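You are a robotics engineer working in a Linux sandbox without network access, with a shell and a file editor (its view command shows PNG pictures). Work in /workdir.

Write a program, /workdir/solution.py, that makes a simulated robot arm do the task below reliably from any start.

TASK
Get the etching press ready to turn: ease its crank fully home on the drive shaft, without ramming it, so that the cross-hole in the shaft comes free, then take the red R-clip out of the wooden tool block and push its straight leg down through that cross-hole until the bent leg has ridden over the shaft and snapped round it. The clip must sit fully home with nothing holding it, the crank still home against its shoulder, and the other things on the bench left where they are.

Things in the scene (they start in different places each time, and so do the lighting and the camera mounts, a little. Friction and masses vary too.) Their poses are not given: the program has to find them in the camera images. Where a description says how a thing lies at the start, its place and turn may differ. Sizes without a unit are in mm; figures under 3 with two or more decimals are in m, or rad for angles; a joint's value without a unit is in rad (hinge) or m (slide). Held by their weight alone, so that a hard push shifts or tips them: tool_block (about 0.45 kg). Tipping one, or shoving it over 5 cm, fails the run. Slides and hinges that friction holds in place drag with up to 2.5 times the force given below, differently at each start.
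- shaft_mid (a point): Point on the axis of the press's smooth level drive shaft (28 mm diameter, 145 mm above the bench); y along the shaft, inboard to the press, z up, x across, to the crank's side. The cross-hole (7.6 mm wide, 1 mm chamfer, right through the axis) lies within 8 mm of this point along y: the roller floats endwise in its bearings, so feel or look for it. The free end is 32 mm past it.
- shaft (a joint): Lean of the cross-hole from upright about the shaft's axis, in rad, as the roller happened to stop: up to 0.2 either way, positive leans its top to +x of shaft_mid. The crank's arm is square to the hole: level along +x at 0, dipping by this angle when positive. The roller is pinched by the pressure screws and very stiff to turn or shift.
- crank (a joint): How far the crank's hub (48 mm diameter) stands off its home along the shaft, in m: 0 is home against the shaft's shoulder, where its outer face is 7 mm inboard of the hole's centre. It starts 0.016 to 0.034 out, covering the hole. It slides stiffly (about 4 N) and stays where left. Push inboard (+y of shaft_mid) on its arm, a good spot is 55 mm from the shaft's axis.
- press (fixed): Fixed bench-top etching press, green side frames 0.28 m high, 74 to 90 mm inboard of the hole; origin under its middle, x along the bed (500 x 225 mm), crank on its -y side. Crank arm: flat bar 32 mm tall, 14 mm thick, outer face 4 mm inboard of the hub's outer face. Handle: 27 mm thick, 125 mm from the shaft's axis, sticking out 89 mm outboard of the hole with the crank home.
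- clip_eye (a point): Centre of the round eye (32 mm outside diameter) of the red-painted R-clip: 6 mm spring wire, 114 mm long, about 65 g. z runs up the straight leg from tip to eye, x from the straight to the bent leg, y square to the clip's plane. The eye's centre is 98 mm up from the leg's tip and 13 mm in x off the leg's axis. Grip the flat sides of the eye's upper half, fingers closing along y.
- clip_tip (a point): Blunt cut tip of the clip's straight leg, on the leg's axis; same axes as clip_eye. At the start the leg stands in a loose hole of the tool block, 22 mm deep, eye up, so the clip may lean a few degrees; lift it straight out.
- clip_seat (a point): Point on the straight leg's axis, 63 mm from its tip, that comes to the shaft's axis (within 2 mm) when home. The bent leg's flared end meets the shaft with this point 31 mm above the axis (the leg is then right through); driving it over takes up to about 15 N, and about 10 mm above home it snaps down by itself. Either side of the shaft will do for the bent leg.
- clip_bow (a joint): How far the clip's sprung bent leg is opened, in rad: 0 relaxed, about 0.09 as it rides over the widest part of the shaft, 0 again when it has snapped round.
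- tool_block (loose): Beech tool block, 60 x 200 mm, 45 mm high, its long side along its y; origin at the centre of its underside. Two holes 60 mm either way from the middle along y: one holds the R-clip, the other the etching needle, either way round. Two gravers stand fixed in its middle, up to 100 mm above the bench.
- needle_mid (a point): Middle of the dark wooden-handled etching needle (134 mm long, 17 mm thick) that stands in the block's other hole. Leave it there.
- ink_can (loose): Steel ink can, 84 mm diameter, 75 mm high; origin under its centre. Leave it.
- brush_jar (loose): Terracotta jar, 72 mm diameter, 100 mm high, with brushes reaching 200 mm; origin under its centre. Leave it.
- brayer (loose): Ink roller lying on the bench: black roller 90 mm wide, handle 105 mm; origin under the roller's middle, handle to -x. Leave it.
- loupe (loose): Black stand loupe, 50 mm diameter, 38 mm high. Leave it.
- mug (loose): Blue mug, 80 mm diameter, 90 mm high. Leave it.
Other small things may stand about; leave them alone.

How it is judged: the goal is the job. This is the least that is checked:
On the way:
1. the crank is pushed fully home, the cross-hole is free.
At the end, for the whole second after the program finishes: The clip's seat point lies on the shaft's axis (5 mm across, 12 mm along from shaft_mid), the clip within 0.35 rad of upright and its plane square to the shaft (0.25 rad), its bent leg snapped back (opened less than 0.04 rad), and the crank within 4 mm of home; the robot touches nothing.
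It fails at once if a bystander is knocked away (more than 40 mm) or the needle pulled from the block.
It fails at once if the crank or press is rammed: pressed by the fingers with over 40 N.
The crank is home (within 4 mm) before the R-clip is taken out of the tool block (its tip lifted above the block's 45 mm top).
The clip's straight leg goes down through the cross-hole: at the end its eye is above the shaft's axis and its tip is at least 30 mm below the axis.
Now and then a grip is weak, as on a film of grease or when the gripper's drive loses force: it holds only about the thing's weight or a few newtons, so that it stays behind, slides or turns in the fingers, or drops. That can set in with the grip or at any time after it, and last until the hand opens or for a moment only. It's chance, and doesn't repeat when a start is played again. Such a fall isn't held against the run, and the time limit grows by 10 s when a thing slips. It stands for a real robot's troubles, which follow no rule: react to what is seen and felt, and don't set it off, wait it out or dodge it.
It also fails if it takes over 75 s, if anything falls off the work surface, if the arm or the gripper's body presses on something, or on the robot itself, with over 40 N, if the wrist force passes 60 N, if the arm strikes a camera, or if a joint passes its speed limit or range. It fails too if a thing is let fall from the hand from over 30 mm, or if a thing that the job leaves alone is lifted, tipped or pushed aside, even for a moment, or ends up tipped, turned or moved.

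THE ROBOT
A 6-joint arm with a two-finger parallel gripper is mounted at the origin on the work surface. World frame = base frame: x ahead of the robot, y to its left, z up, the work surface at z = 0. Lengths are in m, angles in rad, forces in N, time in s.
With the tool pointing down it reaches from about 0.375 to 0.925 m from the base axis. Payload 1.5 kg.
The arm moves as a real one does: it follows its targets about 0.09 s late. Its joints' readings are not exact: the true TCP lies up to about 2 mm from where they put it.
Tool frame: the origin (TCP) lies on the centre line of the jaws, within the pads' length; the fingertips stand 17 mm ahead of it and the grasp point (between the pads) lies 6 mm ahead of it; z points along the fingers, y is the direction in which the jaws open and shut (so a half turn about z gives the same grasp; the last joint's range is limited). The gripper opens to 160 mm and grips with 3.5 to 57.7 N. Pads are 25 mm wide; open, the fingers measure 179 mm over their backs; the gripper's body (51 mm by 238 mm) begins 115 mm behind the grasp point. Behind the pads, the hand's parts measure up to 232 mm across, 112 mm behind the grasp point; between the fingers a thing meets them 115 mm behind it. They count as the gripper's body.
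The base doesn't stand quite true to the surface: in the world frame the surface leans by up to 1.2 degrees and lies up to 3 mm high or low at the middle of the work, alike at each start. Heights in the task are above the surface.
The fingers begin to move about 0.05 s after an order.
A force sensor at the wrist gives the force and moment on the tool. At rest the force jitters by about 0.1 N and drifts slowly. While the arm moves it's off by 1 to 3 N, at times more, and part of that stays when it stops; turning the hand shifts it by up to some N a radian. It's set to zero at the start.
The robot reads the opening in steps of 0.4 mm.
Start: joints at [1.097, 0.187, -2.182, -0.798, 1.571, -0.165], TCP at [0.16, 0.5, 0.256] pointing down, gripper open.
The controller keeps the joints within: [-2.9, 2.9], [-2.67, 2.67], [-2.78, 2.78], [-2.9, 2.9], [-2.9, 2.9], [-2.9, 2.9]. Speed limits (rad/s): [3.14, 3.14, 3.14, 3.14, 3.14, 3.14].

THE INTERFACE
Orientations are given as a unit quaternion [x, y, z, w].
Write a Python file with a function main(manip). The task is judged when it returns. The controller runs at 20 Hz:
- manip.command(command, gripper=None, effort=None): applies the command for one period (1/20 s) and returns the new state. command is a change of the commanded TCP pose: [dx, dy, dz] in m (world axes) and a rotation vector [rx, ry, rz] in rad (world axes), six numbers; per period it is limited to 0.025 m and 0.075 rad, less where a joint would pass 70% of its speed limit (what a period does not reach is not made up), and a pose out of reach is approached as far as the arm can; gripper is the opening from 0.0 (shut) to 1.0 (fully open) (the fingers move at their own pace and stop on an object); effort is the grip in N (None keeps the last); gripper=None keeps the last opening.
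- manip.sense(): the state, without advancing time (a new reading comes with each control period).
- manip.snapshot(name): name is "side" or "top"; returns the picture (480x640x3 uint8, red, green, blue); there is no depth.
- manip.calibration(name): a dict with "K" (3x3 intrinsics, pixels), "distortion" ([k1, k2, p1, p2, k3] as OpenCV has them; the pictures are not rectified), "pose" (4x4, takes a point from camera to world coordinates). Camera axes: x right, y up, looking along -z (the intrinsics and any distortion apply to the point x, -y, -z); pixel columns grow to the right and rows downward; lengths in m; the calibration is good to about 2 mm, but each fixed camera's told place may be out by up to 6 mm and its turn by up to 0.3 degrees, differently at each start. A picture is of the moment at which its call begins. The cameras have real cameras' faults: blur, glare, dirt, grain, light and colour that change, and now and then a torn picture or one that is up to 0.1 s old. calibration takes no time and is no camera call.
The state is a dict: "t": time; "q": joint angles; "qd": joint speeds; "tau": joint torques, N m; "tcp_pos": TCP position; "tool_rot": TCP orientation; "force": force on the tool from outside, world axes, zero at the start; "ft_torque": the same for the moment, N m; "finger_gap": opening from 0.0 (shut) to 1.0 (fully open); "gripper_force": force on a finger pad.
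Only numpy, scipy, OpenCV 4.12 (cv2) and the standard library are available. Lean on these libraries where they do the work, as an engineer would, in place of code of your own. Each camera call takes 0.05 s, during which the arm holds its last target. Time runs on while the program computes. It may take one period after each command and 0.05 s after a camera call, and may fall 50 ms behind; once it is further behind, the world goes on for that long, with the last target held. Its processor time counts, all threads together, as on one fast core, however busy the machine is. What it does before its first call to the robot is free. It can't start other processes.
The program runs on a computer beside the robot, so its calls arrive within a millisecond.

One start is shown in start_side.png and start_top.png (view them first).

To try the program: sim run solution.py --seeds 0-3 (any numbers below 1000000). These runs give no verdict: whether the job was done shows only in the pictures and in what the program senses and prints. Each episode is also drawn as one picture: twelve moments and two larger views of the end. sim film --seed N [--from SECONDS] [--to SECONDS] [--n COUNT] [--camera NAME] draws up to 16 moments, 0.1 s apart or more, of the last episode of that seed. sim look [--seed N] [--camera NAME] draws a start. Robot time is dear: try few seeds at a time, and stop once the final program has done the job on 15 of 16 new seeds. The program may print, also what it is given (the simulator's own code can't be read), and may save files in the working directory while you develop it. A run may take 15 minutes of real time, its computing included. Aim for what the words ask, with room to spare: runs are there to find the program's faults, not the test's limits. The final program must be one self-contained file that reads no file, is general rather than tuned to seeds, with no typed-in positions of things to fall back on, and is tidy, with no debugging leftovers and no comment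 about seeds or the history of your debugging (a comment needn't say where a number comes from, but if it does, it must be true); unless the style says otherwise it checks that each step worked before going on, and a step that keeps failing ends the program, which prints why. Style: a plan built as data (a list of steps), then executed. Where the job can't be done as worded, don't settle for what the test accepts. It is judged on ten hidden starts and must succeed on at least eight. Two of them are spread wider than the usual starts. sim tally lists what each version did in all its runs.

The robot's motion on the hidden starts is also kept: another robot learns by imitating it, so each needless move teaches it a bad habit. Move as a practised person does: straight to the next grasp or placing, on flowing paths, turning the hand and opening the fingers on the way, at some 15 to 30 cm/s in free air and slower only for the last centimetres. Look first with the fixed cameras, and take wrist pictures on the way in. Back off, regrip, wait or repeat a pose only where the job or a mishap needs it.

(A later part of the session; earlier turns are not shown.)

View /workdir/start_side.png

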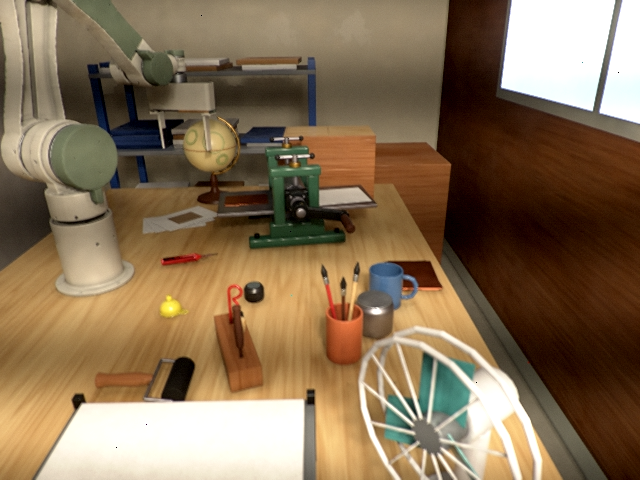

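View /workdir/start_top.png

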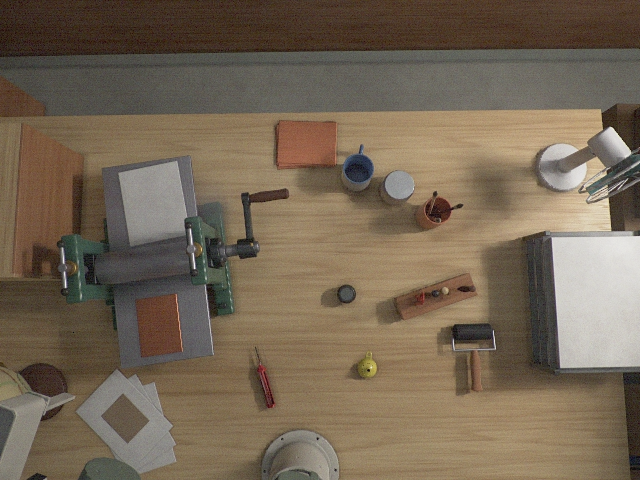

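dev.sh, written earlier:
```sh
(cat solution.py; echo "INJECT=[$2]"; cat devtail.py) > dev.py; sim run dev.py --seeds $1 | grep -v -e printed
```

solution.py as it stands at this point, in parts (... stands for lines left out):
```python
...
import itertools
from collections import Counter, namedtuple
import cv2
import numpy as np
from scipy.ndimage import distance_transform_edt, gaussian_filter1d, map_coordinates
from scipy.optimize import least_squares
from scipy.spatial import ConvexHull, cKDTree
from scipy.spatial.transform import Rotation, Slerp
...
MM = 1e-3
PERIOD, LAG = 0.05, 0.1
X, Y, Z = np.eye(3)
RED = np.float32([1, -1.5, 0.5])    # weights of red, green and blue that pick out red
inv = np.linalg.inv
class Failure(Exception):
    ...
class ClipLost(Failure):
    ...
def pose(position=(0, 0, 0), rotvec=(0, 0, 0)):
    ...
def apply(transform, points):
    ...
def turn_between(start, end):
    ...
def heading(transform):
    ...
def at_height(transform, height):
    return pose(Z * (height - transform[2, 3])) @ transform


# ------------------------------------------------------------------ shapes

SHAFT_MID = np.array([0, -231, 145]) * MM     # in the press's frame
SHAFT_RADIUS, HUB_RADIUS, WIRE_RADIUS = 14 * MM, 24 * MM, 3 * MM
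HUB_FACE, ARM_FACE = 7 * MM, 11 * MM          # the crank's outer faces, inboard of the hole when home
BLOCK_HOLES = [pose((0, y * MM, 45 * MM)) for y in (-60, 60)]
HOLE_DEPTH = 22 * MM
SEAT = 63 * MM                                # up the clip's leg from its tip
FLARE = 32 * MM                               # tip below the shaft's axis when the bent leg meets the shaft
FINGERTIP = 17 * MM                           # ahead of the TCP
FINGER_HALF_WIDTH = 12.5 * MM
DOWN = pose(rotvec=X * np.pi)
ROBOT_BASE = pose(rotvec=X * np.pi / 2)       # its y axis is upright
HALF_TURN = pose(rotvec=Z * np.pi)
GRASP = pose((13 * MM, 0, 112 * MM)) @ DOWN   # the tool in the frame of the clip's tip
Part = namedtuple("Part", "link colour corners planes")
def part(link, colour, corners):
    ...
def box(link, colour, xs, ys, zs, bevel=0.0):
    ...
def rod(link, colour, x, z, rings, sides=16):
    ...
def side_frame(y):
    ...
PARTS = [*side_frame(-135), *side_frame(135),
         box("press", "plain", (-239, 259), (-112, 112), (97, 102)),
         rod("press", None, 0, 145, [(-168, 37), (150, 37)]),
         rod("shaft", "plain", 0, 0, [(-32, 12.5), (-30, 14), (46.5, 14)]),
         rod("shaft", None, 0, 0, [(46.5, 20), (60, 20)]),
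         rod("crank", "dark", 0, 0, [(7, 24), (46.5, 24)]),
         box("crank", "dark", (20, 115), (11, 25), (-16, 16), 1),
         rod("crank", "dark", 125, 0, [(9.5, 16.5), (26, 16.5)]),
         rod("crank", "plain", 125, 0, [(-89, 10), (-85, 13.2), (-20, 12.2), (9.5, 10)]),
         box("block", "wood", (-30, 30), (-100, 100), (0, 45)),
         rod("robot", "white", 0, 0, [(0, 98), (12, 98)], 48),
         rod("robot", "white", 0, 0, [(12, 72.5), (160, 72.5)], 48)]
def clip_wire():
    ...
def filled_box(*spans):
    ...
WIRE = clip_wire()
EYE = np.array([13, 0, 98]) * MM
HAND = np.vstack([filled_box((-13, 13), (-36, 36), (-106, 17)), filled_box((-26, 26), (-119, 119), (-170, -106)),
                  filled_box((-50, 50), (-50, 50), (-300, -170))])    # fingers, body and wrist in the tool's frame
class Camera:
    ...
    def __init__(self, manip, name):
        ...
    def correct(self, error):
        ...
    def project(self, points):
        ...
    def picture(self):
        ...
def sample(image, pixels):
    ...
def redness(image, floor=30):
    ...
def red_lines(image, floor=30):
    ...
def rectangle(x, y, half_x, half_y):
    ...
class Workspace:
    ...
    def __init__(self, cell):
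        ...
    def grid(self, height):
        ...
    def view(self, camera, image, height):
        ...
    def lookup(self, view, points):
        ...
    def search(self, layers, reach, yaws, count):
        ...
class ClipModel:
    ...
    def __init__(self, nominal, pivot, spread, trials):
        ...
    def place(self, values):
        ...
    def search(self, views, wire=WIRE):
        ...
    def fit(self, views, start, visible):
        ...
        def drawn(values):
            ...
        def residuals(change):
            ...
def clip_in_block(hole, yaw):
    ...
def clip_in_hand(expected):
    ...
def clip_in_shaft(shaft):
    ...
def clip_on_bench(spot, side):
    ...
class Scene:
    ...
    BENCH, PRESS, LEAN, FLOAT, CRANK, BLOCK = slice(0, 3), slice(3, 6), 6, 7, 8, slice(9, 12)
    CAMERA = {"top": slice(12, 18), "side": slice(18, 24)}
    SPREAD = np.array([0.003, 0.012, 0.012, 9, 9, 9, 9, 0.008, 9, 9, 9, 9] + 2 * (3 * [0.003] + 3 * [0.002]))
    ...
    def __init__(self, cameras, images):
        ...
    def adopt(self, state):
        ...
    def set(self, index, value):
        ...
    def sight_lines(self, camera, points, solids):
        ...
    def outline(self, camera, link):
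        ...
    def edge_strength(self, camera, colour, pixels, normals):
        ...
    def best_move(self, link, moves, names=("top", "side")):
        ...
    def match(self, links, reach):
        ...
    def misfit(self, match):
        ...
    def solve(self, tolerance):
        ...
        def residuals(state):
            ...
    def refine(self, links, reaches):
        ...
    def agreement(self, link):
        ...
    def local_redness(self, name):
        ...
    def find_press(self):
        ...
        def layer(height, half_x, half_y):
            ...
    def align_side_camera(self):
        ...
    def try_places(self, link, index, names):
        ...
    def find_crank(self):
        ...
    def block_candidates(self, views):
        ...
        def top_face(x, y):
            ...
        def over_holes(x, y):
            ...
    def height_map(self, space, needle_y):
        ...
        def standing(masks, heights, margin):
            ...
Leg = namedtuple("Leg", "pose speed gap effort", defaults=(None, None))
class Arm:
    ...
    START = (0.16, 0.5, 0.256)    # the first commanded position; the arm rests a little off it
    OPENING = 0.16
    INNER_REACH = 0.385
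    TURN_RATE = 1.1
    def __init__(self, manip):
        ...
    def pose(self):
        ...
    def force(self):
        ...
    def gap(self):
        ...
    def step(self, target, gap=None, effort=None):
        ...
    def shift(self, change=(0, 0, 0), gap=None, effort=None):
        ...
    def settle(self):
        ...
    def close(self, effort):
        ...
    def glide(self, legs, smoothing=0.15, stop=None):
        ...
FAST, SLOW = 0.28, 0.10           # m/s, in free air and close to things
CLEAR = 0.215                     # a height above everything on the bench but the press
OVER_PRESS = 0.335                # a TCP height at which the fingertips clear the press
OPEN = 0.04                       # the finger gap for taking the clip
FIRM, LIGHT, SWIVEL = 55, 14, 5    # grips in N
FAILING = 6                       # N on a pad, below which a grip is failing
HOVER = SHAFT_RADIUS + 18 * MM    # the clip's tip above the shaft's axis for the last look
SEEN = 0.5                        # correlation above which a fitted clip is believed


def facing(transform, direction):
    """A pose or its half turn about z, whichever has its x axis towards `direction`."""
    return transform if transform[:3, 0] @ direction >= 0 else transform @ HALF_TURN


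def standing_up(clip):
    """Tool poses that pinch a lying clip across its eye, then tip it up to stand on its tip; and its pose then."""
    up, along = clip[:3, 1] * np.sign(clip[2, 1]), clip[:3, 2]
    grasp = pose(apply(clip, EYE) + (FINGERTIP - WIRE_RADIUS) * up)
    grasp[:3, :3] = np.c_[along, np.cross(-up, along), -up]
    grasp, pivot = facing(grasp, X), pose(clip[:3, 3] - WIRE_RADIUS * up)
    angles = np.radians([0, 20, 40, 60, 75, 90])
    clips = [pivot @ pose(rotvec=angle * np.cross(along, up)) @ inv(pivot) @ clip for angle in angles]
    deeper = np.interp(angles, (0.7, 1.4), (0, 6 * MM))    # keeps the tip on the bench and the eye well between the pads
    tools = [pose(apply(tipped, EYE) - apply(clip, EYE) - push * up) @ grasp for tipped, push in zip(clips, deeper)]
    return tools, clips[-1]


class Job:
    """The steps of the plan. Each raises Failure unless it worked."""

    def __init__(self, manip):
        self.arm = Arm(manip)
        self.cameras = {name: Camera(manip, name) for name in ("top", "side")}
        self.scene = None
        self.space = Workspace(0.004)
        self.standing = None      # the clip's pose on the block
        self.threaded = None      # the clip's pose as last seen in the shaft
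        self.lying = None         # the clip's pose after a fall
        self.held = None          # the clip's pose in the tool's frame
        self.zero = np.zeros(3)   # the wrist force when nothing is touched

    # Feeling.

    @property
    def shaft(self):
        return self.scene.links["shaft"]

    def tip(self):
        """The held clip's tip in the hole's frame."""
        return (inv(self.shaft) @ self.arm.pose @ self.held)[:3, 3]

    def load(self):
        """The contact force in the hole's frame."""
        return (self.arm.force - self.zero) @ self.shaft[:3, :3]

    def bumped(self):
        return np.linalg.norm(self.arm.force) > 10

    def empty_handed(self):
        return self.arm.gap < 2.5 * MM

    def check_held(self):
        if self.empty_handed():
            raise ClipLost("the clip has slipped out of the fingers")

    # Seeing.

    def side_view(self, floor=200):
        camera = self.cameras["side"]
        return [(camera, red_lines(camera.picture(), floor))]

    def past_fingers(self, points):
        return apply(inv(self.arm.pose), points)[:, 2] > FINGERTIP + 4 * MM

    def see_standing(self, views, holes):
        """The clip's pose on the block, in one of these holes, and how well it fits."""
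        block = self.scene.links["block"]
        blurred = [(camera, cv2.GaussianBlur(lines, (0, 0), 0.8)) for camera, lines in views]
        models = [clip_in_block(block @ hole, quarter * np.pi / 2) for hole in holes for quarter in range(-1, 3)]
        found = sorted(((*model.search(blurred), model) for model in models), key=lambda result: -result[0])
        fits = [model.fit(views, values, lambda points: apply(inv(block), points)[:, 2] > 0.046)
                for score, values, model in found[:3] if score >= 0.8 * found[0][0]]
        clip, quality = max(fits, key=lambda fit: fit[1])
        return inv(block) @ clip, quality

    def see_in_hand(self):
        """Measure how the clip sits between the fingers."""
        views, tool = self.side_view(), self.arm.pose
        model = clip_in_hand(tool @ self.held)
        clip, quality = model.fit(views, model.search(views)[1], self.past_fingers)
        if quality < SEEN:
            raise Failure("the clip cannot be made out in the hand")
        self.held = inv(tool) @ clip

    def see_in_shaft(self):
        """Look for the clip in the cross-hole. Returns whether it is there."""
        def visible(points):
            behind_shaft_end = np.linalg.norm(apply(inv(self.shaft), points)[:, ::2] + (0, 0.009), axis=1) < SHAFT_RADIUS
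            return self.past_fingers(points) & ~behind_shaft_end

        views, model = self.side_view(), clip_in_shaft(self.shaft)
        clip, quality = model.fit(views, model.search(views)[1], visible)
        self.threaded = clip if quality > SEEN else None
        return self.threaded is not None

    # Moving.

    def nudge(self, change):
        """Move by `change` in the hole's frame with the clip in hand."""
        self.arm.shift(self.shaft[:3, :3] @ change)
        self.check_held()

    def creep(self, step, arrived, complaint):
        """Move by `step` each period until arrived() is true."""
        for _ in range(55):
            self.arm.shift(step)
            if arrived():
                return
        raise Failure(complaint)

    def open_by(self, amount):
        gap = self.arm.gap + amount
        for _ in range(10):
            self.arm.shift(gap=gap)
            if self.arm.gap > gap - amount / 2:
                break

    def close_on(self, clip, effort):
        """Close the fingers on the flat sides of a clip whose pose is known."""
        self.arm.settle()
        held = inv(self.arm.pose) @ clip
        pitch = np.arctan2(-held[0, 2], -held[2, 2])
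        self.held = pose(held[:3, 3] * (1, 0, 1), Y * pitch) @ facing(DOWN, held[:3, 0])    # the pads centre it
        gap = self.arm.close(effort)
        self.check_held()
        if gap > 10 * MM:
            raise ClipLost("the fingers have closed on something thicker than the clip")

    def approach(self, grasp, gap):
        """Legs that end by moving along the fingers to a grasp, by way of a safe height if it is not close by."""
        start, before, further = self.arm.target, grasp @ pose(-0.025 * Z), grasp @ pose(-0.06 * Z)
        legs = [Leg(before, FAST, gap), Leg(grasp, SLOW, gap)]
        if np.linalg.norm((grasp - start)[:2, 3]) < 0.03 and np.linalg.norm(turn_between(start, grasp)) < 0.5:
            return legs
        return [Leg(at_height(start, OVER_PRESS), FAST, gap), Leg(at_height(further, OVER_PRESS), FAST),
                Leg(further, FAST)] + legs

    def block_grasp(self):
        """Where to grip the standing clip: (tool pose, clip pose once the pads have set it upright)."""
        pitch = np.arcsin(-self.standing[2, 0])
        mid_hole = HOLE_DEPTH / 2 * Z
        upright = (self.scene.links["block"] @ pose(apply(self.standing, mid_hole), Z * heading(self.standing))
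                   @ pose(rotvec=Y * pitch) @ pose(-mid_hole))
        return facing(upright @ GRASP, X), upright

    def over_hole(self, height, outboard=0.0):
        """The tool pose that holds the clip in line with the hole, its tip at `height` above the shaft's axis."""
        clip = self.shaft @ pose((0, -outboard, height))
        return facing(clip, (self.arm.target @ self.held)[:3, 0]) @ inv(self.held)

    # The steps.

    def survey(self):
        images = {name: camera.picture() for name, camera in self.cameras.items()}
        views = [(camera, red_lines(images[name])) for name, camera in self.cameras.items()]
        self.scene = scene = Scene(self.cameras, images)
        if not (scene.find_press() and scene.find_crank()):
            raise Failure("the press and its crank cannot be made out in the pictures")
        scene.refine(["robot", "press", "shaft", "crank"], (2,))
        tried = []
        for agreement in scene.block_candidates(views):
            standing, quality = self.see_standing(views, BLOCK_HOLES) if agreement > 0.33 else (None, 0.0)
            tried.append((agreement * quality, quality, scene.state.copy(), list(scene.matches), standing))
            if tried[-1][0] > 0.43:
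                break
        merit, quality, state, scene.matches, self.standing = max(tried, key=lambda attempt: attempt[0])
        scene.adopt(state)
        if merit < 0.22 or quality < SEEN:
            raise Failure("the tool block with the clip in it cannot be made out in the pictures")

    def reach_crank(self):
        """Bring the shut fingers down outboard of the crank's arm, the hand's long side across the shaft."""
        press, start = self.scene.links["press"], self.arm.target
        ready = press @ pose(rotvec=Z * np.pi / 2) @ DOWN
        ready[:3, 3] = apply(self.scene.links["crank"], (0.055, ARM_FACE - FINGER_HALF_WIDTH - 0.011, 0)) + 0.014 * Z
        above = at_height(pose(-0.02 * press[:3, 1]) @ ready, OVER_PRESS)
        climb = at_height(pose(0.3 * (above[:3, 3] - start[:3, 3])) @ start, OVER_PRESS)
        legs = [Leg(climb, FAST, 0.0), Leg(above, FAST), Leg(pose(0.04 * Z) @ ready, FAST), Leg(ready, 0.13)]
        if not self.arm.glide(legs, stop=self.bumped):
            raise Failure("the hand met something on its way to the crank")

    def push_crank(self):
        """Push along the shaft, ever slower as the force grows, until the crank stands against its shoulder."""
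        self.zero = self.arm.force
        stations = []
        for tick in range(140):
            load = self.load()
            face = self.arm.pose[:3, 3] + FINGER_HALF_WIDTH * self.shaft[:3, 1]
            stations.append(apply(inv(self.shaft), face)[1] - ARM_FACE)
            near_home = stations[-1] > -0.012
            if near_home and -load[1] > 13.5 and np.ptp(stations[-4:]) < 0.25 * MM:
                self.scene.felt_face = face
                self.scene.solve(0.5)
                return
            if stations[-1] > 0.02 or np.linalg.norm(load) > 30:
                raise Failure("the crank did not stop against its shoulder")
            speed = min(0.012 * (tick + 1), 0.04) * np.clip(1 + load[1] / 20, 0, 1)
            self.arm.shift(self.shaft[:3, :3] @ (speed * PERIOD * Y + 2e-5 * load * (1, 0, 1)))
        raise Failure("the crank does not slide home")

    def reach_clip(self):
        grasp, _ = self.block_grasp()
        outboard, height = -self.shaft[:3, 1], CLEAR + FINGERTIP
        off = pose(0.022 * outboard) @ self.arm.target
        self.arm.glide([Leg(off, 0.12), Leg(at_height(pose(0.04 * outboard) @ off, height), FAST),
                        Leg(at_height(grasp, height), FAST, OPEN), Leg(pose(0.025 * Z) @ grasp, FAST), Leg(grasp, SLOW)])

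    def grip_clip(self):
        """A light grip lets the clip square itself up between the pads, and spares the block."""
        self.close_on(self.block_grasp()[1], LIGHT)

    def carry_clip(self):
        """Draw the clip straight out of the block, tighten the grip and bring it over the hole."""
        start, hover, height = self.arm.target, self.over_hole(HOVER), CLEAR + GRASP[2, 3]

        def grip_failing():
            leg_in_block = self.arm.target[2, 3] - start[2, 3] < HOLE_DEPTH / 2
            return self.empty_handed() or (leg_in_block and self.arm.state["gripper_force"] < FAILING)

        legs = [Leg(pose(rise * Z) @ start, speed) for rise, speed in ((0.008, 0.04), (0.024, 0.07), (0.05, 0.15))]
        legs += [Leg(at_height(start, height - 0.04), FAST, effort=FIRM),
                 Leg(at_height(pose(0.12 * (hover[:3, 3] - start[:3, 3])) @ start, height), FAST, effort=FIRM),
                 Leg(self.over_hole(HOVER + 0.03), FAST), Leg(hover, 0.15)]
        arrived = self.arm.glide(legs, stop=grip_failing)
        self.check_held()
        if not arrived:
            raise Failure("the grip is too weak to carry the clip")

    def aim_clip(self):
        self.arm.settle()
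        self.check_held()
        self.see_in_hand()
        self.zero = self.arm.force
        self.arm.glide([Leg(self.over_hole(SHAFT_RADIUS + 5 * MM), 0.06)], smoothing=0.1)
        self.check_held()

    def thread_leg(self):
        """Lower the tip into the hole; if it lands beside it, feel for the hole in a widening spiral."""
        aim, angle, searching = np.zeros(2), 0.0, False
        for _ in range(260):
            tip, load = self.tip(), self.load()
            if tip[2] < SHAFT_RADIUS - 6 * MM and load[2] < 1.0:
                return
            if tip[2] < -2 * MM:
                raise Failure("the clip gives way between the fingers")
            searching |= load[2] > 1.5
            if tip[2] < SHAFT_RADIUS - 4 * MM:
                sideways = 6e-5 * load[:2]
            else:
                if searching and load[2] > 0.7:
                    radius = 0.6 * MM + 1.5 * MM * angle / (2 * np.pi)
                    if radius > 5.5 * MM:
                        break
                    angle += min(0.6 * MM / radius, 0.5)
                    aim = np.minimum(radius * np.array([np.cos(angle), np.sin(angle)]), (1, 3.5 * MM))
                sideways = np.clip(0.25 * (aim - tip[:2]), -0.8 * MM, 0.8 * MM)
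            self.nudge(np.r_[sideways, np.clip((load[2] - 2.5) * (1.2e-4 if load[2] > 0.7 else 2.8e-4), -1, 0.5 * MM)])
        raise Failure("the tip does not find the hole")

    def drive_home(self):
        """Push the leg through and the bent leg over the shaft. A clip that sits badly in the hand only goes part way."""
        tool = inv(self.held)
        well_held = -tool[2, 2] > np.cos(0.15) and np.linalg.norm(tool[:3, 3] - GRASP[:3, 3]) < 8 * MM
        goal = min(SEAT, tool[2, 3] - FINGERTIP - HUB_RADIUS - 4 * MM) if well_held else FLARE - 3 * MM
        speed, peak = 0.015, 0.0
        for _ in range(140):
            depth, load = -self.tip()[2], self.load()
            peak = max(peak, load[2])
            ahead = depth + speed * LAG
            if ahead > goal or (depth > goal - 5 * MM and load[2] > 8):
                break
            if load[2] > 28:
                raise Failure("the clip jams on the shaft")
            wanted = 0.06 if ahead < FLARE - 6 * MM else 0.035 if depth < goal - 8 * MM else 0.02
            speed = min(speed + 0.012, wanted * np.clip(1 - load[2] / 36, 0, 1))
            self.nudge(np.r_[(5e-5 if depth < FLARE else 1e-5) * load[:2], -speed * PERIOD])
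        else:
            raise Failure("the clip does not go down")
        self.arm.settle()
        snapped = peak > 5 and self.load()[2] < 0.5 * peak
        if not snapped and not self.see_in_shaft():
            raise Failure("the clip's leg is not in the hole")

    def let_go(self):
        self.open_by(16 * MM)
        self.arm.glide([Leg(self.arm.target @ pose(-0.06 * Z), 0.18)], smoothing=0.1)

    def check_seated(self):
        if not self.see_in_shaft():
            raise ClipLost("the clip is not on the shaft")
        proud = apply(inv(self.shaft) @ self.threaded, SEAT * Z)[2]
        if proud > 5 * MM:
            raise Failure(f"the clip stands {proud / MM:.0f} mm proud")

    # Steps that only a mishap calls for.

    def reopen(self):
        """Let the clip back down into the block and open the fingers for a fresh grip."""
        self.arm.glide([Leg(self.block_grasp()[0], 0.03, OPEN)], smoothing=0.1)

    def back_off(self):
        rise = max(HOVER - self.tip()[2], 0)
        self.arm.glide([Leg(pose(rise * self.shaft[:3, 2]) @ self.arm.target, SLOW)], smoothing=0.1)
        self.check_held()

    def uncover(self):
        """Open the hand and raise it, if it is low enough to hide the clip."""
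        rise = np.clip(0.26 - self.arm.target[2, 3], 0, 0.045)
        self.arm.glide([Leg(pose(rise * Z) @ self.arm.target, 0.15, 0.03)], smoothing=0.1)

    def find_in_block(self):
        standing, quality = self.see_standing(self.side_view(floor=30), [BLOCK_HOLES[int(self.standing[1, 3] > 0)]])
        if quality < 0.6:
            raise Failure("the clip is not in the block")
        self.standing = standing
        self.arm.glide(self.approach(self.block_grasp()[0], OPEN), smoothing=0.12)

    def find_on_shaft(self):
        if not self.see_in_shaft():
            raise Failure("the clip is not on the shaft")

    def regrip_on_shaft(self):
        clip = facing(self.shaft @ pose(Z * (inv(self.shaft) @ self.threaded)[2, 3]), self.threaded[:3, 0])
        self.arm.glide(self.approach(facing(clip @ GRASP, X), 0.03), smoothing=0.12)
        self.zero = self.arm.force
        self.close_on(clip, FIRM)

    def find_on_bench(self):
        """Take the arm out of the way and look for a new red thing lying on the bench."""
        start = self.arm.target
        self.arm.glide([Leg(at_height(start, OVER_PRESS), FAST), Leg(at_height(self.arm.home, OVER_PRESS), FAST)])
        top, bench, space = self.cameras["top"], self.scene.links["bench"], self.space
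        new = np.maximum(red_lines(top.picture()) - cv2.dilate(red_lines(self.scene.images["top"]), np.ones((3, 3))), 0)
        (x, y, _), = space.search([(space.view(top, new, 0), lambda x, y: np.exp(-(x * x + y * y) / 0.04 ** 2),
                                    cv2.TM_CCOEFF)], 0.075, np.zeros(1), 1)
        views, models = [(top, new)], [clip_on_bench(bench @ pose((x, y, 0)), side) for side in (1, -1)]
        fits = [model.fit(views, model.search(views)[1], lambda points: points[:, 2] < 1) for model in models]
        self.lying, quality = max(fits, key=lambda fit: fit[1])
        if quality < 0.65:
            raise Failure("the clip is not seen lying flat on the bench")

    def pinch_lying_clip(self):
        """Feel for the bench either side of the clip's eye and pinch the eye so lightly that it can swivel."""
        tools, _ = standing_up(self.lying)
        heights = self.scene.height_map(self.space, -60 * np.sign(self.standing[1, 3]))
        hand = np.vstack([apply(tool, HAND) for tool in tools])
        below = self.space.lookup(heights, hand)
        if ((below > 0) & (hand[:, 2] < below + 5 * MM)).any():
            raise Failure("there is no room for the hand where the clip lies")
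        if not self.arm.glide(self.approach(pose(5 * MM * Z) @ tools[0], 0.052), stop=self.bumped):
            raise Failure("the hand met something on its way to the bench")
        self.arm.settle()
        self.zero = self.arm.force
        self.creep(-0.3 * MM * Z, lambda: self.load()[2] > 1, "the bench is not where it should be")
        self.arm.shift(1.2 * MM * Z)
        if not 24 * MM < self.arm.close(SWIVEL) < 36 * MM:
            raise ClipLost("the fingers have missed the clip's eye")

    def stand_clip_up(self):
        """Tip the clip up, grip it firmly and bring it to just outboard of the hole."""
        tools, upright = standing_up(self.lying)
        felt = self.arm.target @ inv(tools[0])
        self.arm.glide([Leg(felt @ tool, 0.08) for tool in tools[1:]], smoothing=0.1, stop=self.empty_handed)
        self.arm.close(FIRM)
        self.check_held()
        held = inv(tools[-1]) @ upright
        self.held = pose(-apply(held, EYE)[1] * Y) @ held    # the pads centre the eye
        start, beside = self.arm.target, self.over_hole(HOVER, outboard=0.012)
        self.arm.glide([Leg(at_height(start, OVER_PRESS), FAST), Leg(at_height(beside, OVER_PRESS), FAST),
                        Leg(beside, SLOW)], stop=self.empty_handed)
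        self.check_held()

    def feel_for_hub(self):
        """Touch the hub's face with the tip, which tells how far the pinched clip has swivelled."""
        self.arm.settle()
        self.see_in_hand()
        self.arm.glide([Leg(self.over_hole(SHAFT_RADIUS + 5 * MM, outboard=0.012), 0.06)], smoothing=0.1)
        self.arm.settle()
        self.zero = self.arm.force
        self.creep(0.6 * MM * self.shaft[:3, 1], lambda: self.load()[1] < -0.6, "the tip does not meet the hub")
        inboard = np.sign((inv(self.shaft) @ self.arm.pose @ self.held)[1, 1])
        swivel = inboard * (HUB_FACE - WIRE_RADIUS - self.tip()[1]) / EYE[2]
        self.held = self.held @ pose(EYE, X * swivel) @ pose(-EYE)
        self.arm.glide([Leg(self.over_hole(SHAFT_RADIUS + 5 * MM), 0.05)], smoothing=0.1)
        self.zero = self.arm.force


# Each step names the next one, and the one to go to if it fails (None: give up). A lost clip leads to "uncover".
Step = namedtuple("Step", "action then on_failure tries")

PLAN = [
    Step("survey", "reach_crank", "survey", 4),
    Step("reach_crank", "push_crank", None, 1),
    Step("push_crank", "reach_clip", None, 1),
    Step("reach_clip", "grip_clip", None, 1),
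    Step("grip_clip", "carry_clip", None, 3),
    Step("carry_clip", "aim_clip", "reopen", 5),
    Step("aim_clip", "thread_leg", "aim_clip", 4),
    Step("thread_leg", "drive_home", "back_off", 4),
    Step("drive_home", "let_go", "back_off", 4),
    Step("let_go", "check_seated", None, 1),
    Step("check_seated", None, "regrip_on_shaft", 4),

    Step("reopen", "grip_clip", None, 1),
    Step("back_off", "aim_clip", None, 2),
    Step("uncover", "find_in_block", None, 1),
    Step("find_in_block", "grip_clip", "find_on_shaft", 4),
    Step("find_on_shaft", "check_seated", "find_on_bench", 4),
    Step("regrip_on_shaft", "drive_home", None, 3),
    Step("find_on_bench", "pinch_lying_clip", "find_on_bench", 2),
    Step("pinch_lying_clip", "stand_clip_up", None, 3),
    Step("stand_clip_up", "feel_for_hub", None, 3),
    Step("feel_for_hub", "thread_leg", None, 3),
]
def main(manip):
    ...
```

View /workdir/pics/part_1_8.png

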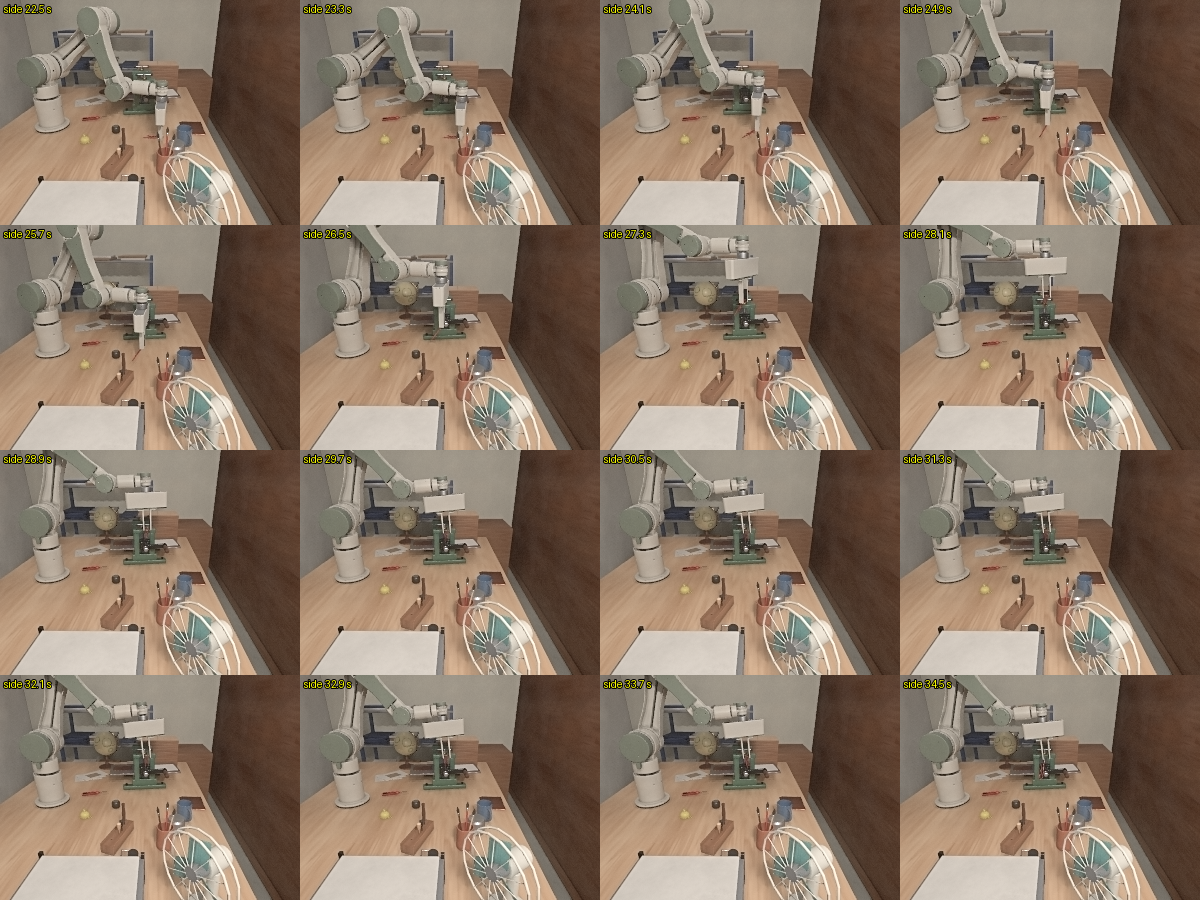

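```bash
cd /workdir && sim film --seed 8 --from 25.0 --to 26.2 --n 4 --camera side; python3 - <<'E'
import cv2,glob,os
f=max(glob.glob('pics/part_*_8.png'),key=os.path.getmtime);im=cv2.imread(f);print(f,im.shape)
E
```

```text
picture: /workdir/pics/part_2_8.png
pics/part_2_8.png (900, 1200, 3)
```

View /workdir/pics/part_2_8.png

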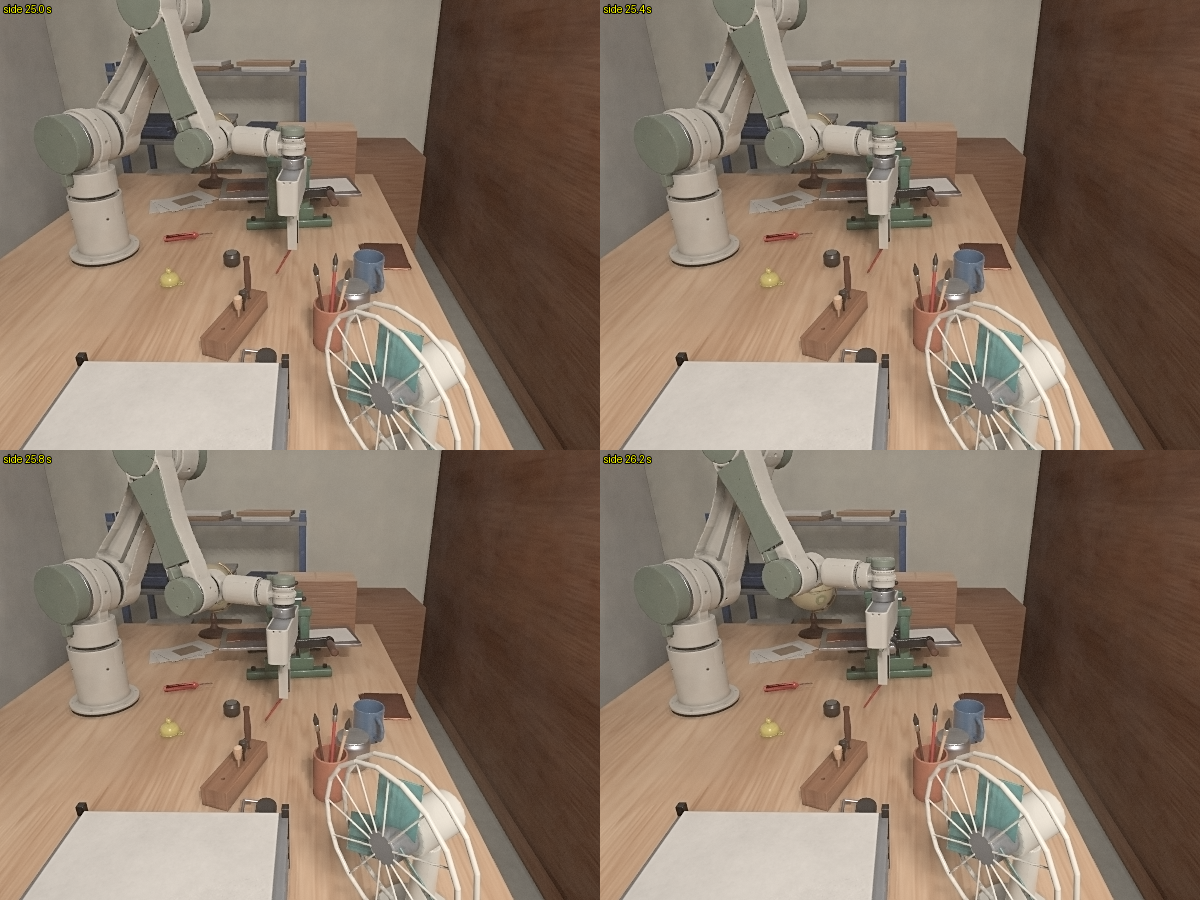

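```bash
cd /workdir && python3 - <<'E'
s=open('solution.py').read()
a=s.index('def standing_up');b=s.index('class Job:')
s=s[:a]+'''def rim_grasp(clip):
    """The tool pose that pinches a lying clip across its eye, the fingertips on the bench."""
    up, along = clip[:3, 1] * np.sign(clip[2, 1]), clip[:3, 2]
    grasp = pose(apply(clip, EYE) + (FINGERTIP - WIRE_RADIUS) * up)
    grasp[:3, :3] = np.c_[along, np.cross(-up, along), -up]
    return facing(grasp, X)


'''+s[b:]
s=s.replace("tools, _ = standing_up(self.lying)\n        heights","grasp = rim_grasp(self.lying)\n        heights")
s=s.replace("hand = np.vstack([apply(tool, HAND) for tool in tools])","hand = apply(grasp, HAND)").replace("@ tools[0], 0.052","@ grasp, 0.052")
a=s.index('    def stand_clip_up');b=s.index('# Each step names the next one')
s=s[:a]+'''    def stand_clip_up(self):
        """Lift the clip so that it swings tip down, and push its tip against the crank's arm until it hangs plumb."""
        start, lying = self.arm.target, inv(rim_grasp(self.lying)) @ self.lying
        swivel = np.cross(lying[:3, 2], -Z) * np.pi / 2
        self.held = pose((FINGERTIP - WIRE_RADIUS) * Z, swivel) @ pose(-apply(lying, EYE)) @ lying
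        plumb = self.shaft @ pose((0.065, ARM_FACE - WIRE_RADIUS, -0.011))
        against = max((clip @ inv(self.held) for clip in (plumb, plumb @ HALF_TURN)),
                      key=lambda tool: -(tool @ lying)[:3, 2] @ self.shaft[:3, 1])    # the tip leads inboard
        before = pose(-0.075 * self.shaft[:3, 1]) @ against
        half_way = pose((start[:3, 3] + before[:3, 3]) / 2, Z * (heading(start) + heading(before)) / 2) @ DOWN
        legs = [Leg(pose(0.1 * Z) @ start, 0.15)] + [Leg(at_height(p, OVER_PRESS), FAST) for p in (start, half_way, before)]
        self.arm.glide(legs + [Leg(before, 0.15), Leg(against, 0.06)], stop=self.empty_handed)
        self.arm.settle()
        self.arm.close(LIGHT)
        self.check_held()
        clear = pose(-0.008 * self.shaft[:3, 1]) @ against
        self.arm.glide([Leg(clear, 0.05), Leg(pose(0.05 * Z) @ clear, SLOW), Leg(self.over_hole(HOVER), SLOW)],
                       stop=self.empty_handed)


'''+s[b:]
s=s.replace('''    def over_hole(self, height, outboard=0.0):
        """The tool pose that holds the clip in line with the hole, its tip at `height` above the shaft's axis."""
        clip = self.shaft @ pose((0, -outboard, height))
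        return facing(clip, (self.arm.target @ self.held)[:3, 0]) @ inv(self.held)
''','''    def over_hole(self, height):
        """The tool pose that holds the clip in line with the hole, its tip at `height` above the shaft's axis."""
        return facing(self.shaft @ pose(height * Z), (self.arm.target @ self.held)[:3, 0]) @ inv(self.held)
''')
s=s.replace('''    Step("stand_clip_up", "feel_for_hub", None, 3),
    Step("feel_for_hub", "thread_leg", None, 3),
''','''    Step("stand_clip_up", "aim_clip", None, 3),
''').replace("55, 14, 5 ","55, 14, 4 ")
s=s.replace("HUB_FACE, ARM_FACE = 7 * MM, 11 * MM          # the crank's outer faces, inboard of the hole when home","ARM_FACE = 11 * MM                            # the crank arm's outer face, inboard of the hole when home")
s=s.replace("self.arm.close(LIGHT)\n        self.check_held()\n        clear","self.arm.close(PINCH)\n        self.check_held()\n        clear").replace("FIRM, LIGHT, SWIVEL = 55, 14, 4 ","FIRM, PINCH, LIGHT, SWIVEL = 55, 25, 14, 4 ")
open('solution.py','w').write(s)
E
sh dev.sh 8-8 "(0.1,'carry_clip',48,8)"
```

```text
seed 8: ran (58.42 s, 0.57 s of it while the program computed)
  peaks (forces smoothed over 0.04 s; joint_speed as a share of its limit): {'wrist_N': 15.32, 'joint_speed': 0.42}
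    carry_clip: the clip has slipped out of the fingers
    find_in_block: the clip is not in the block
    find_on_shaft: the clip is not on the shaft
    thread_leg: the tip does not find the hole
    thread_leg: the tip does not find the hole
    thread_leg: the tip does not find the hole
    thread_leg: the tip does not find the hole
    Giving up at step 'thread_leg': the tip does not find the hole.
    key 14316 survey@0.6 reach_cr@4.4 push_cra@5.9 reach_cl@9.4 grip_cli@9.8 carry_cl@12.9 uncover@13.4 find_in_@13.6 find_on_@13.8 find_on_@17.0 pinch_ly@23.1 stand_cl@30.5 aim_clip@31.5 thread_l@36.7 back_off@37.3 aim_clip@38.3 thread_l@43.5 back_off@44.1 aim_clip@45.1 thread_l@50.3 back_off@50.9 aim_clip@51.9 thread_l@57.1
    ['survey 0.93', 'find_in_ 0.22', 'find_in_ 0.09', 'find_on_ -0.03', 'find_on_ 0.88', 'find_on_ 0.62', 'aim_clip 0.89', 'aim_clip 0.87', 'aim_clip 0.91', 'aim_clip 0.88']
seed 8 drawn, picture: /workdir/pics/film_103_8.png
1 run
```

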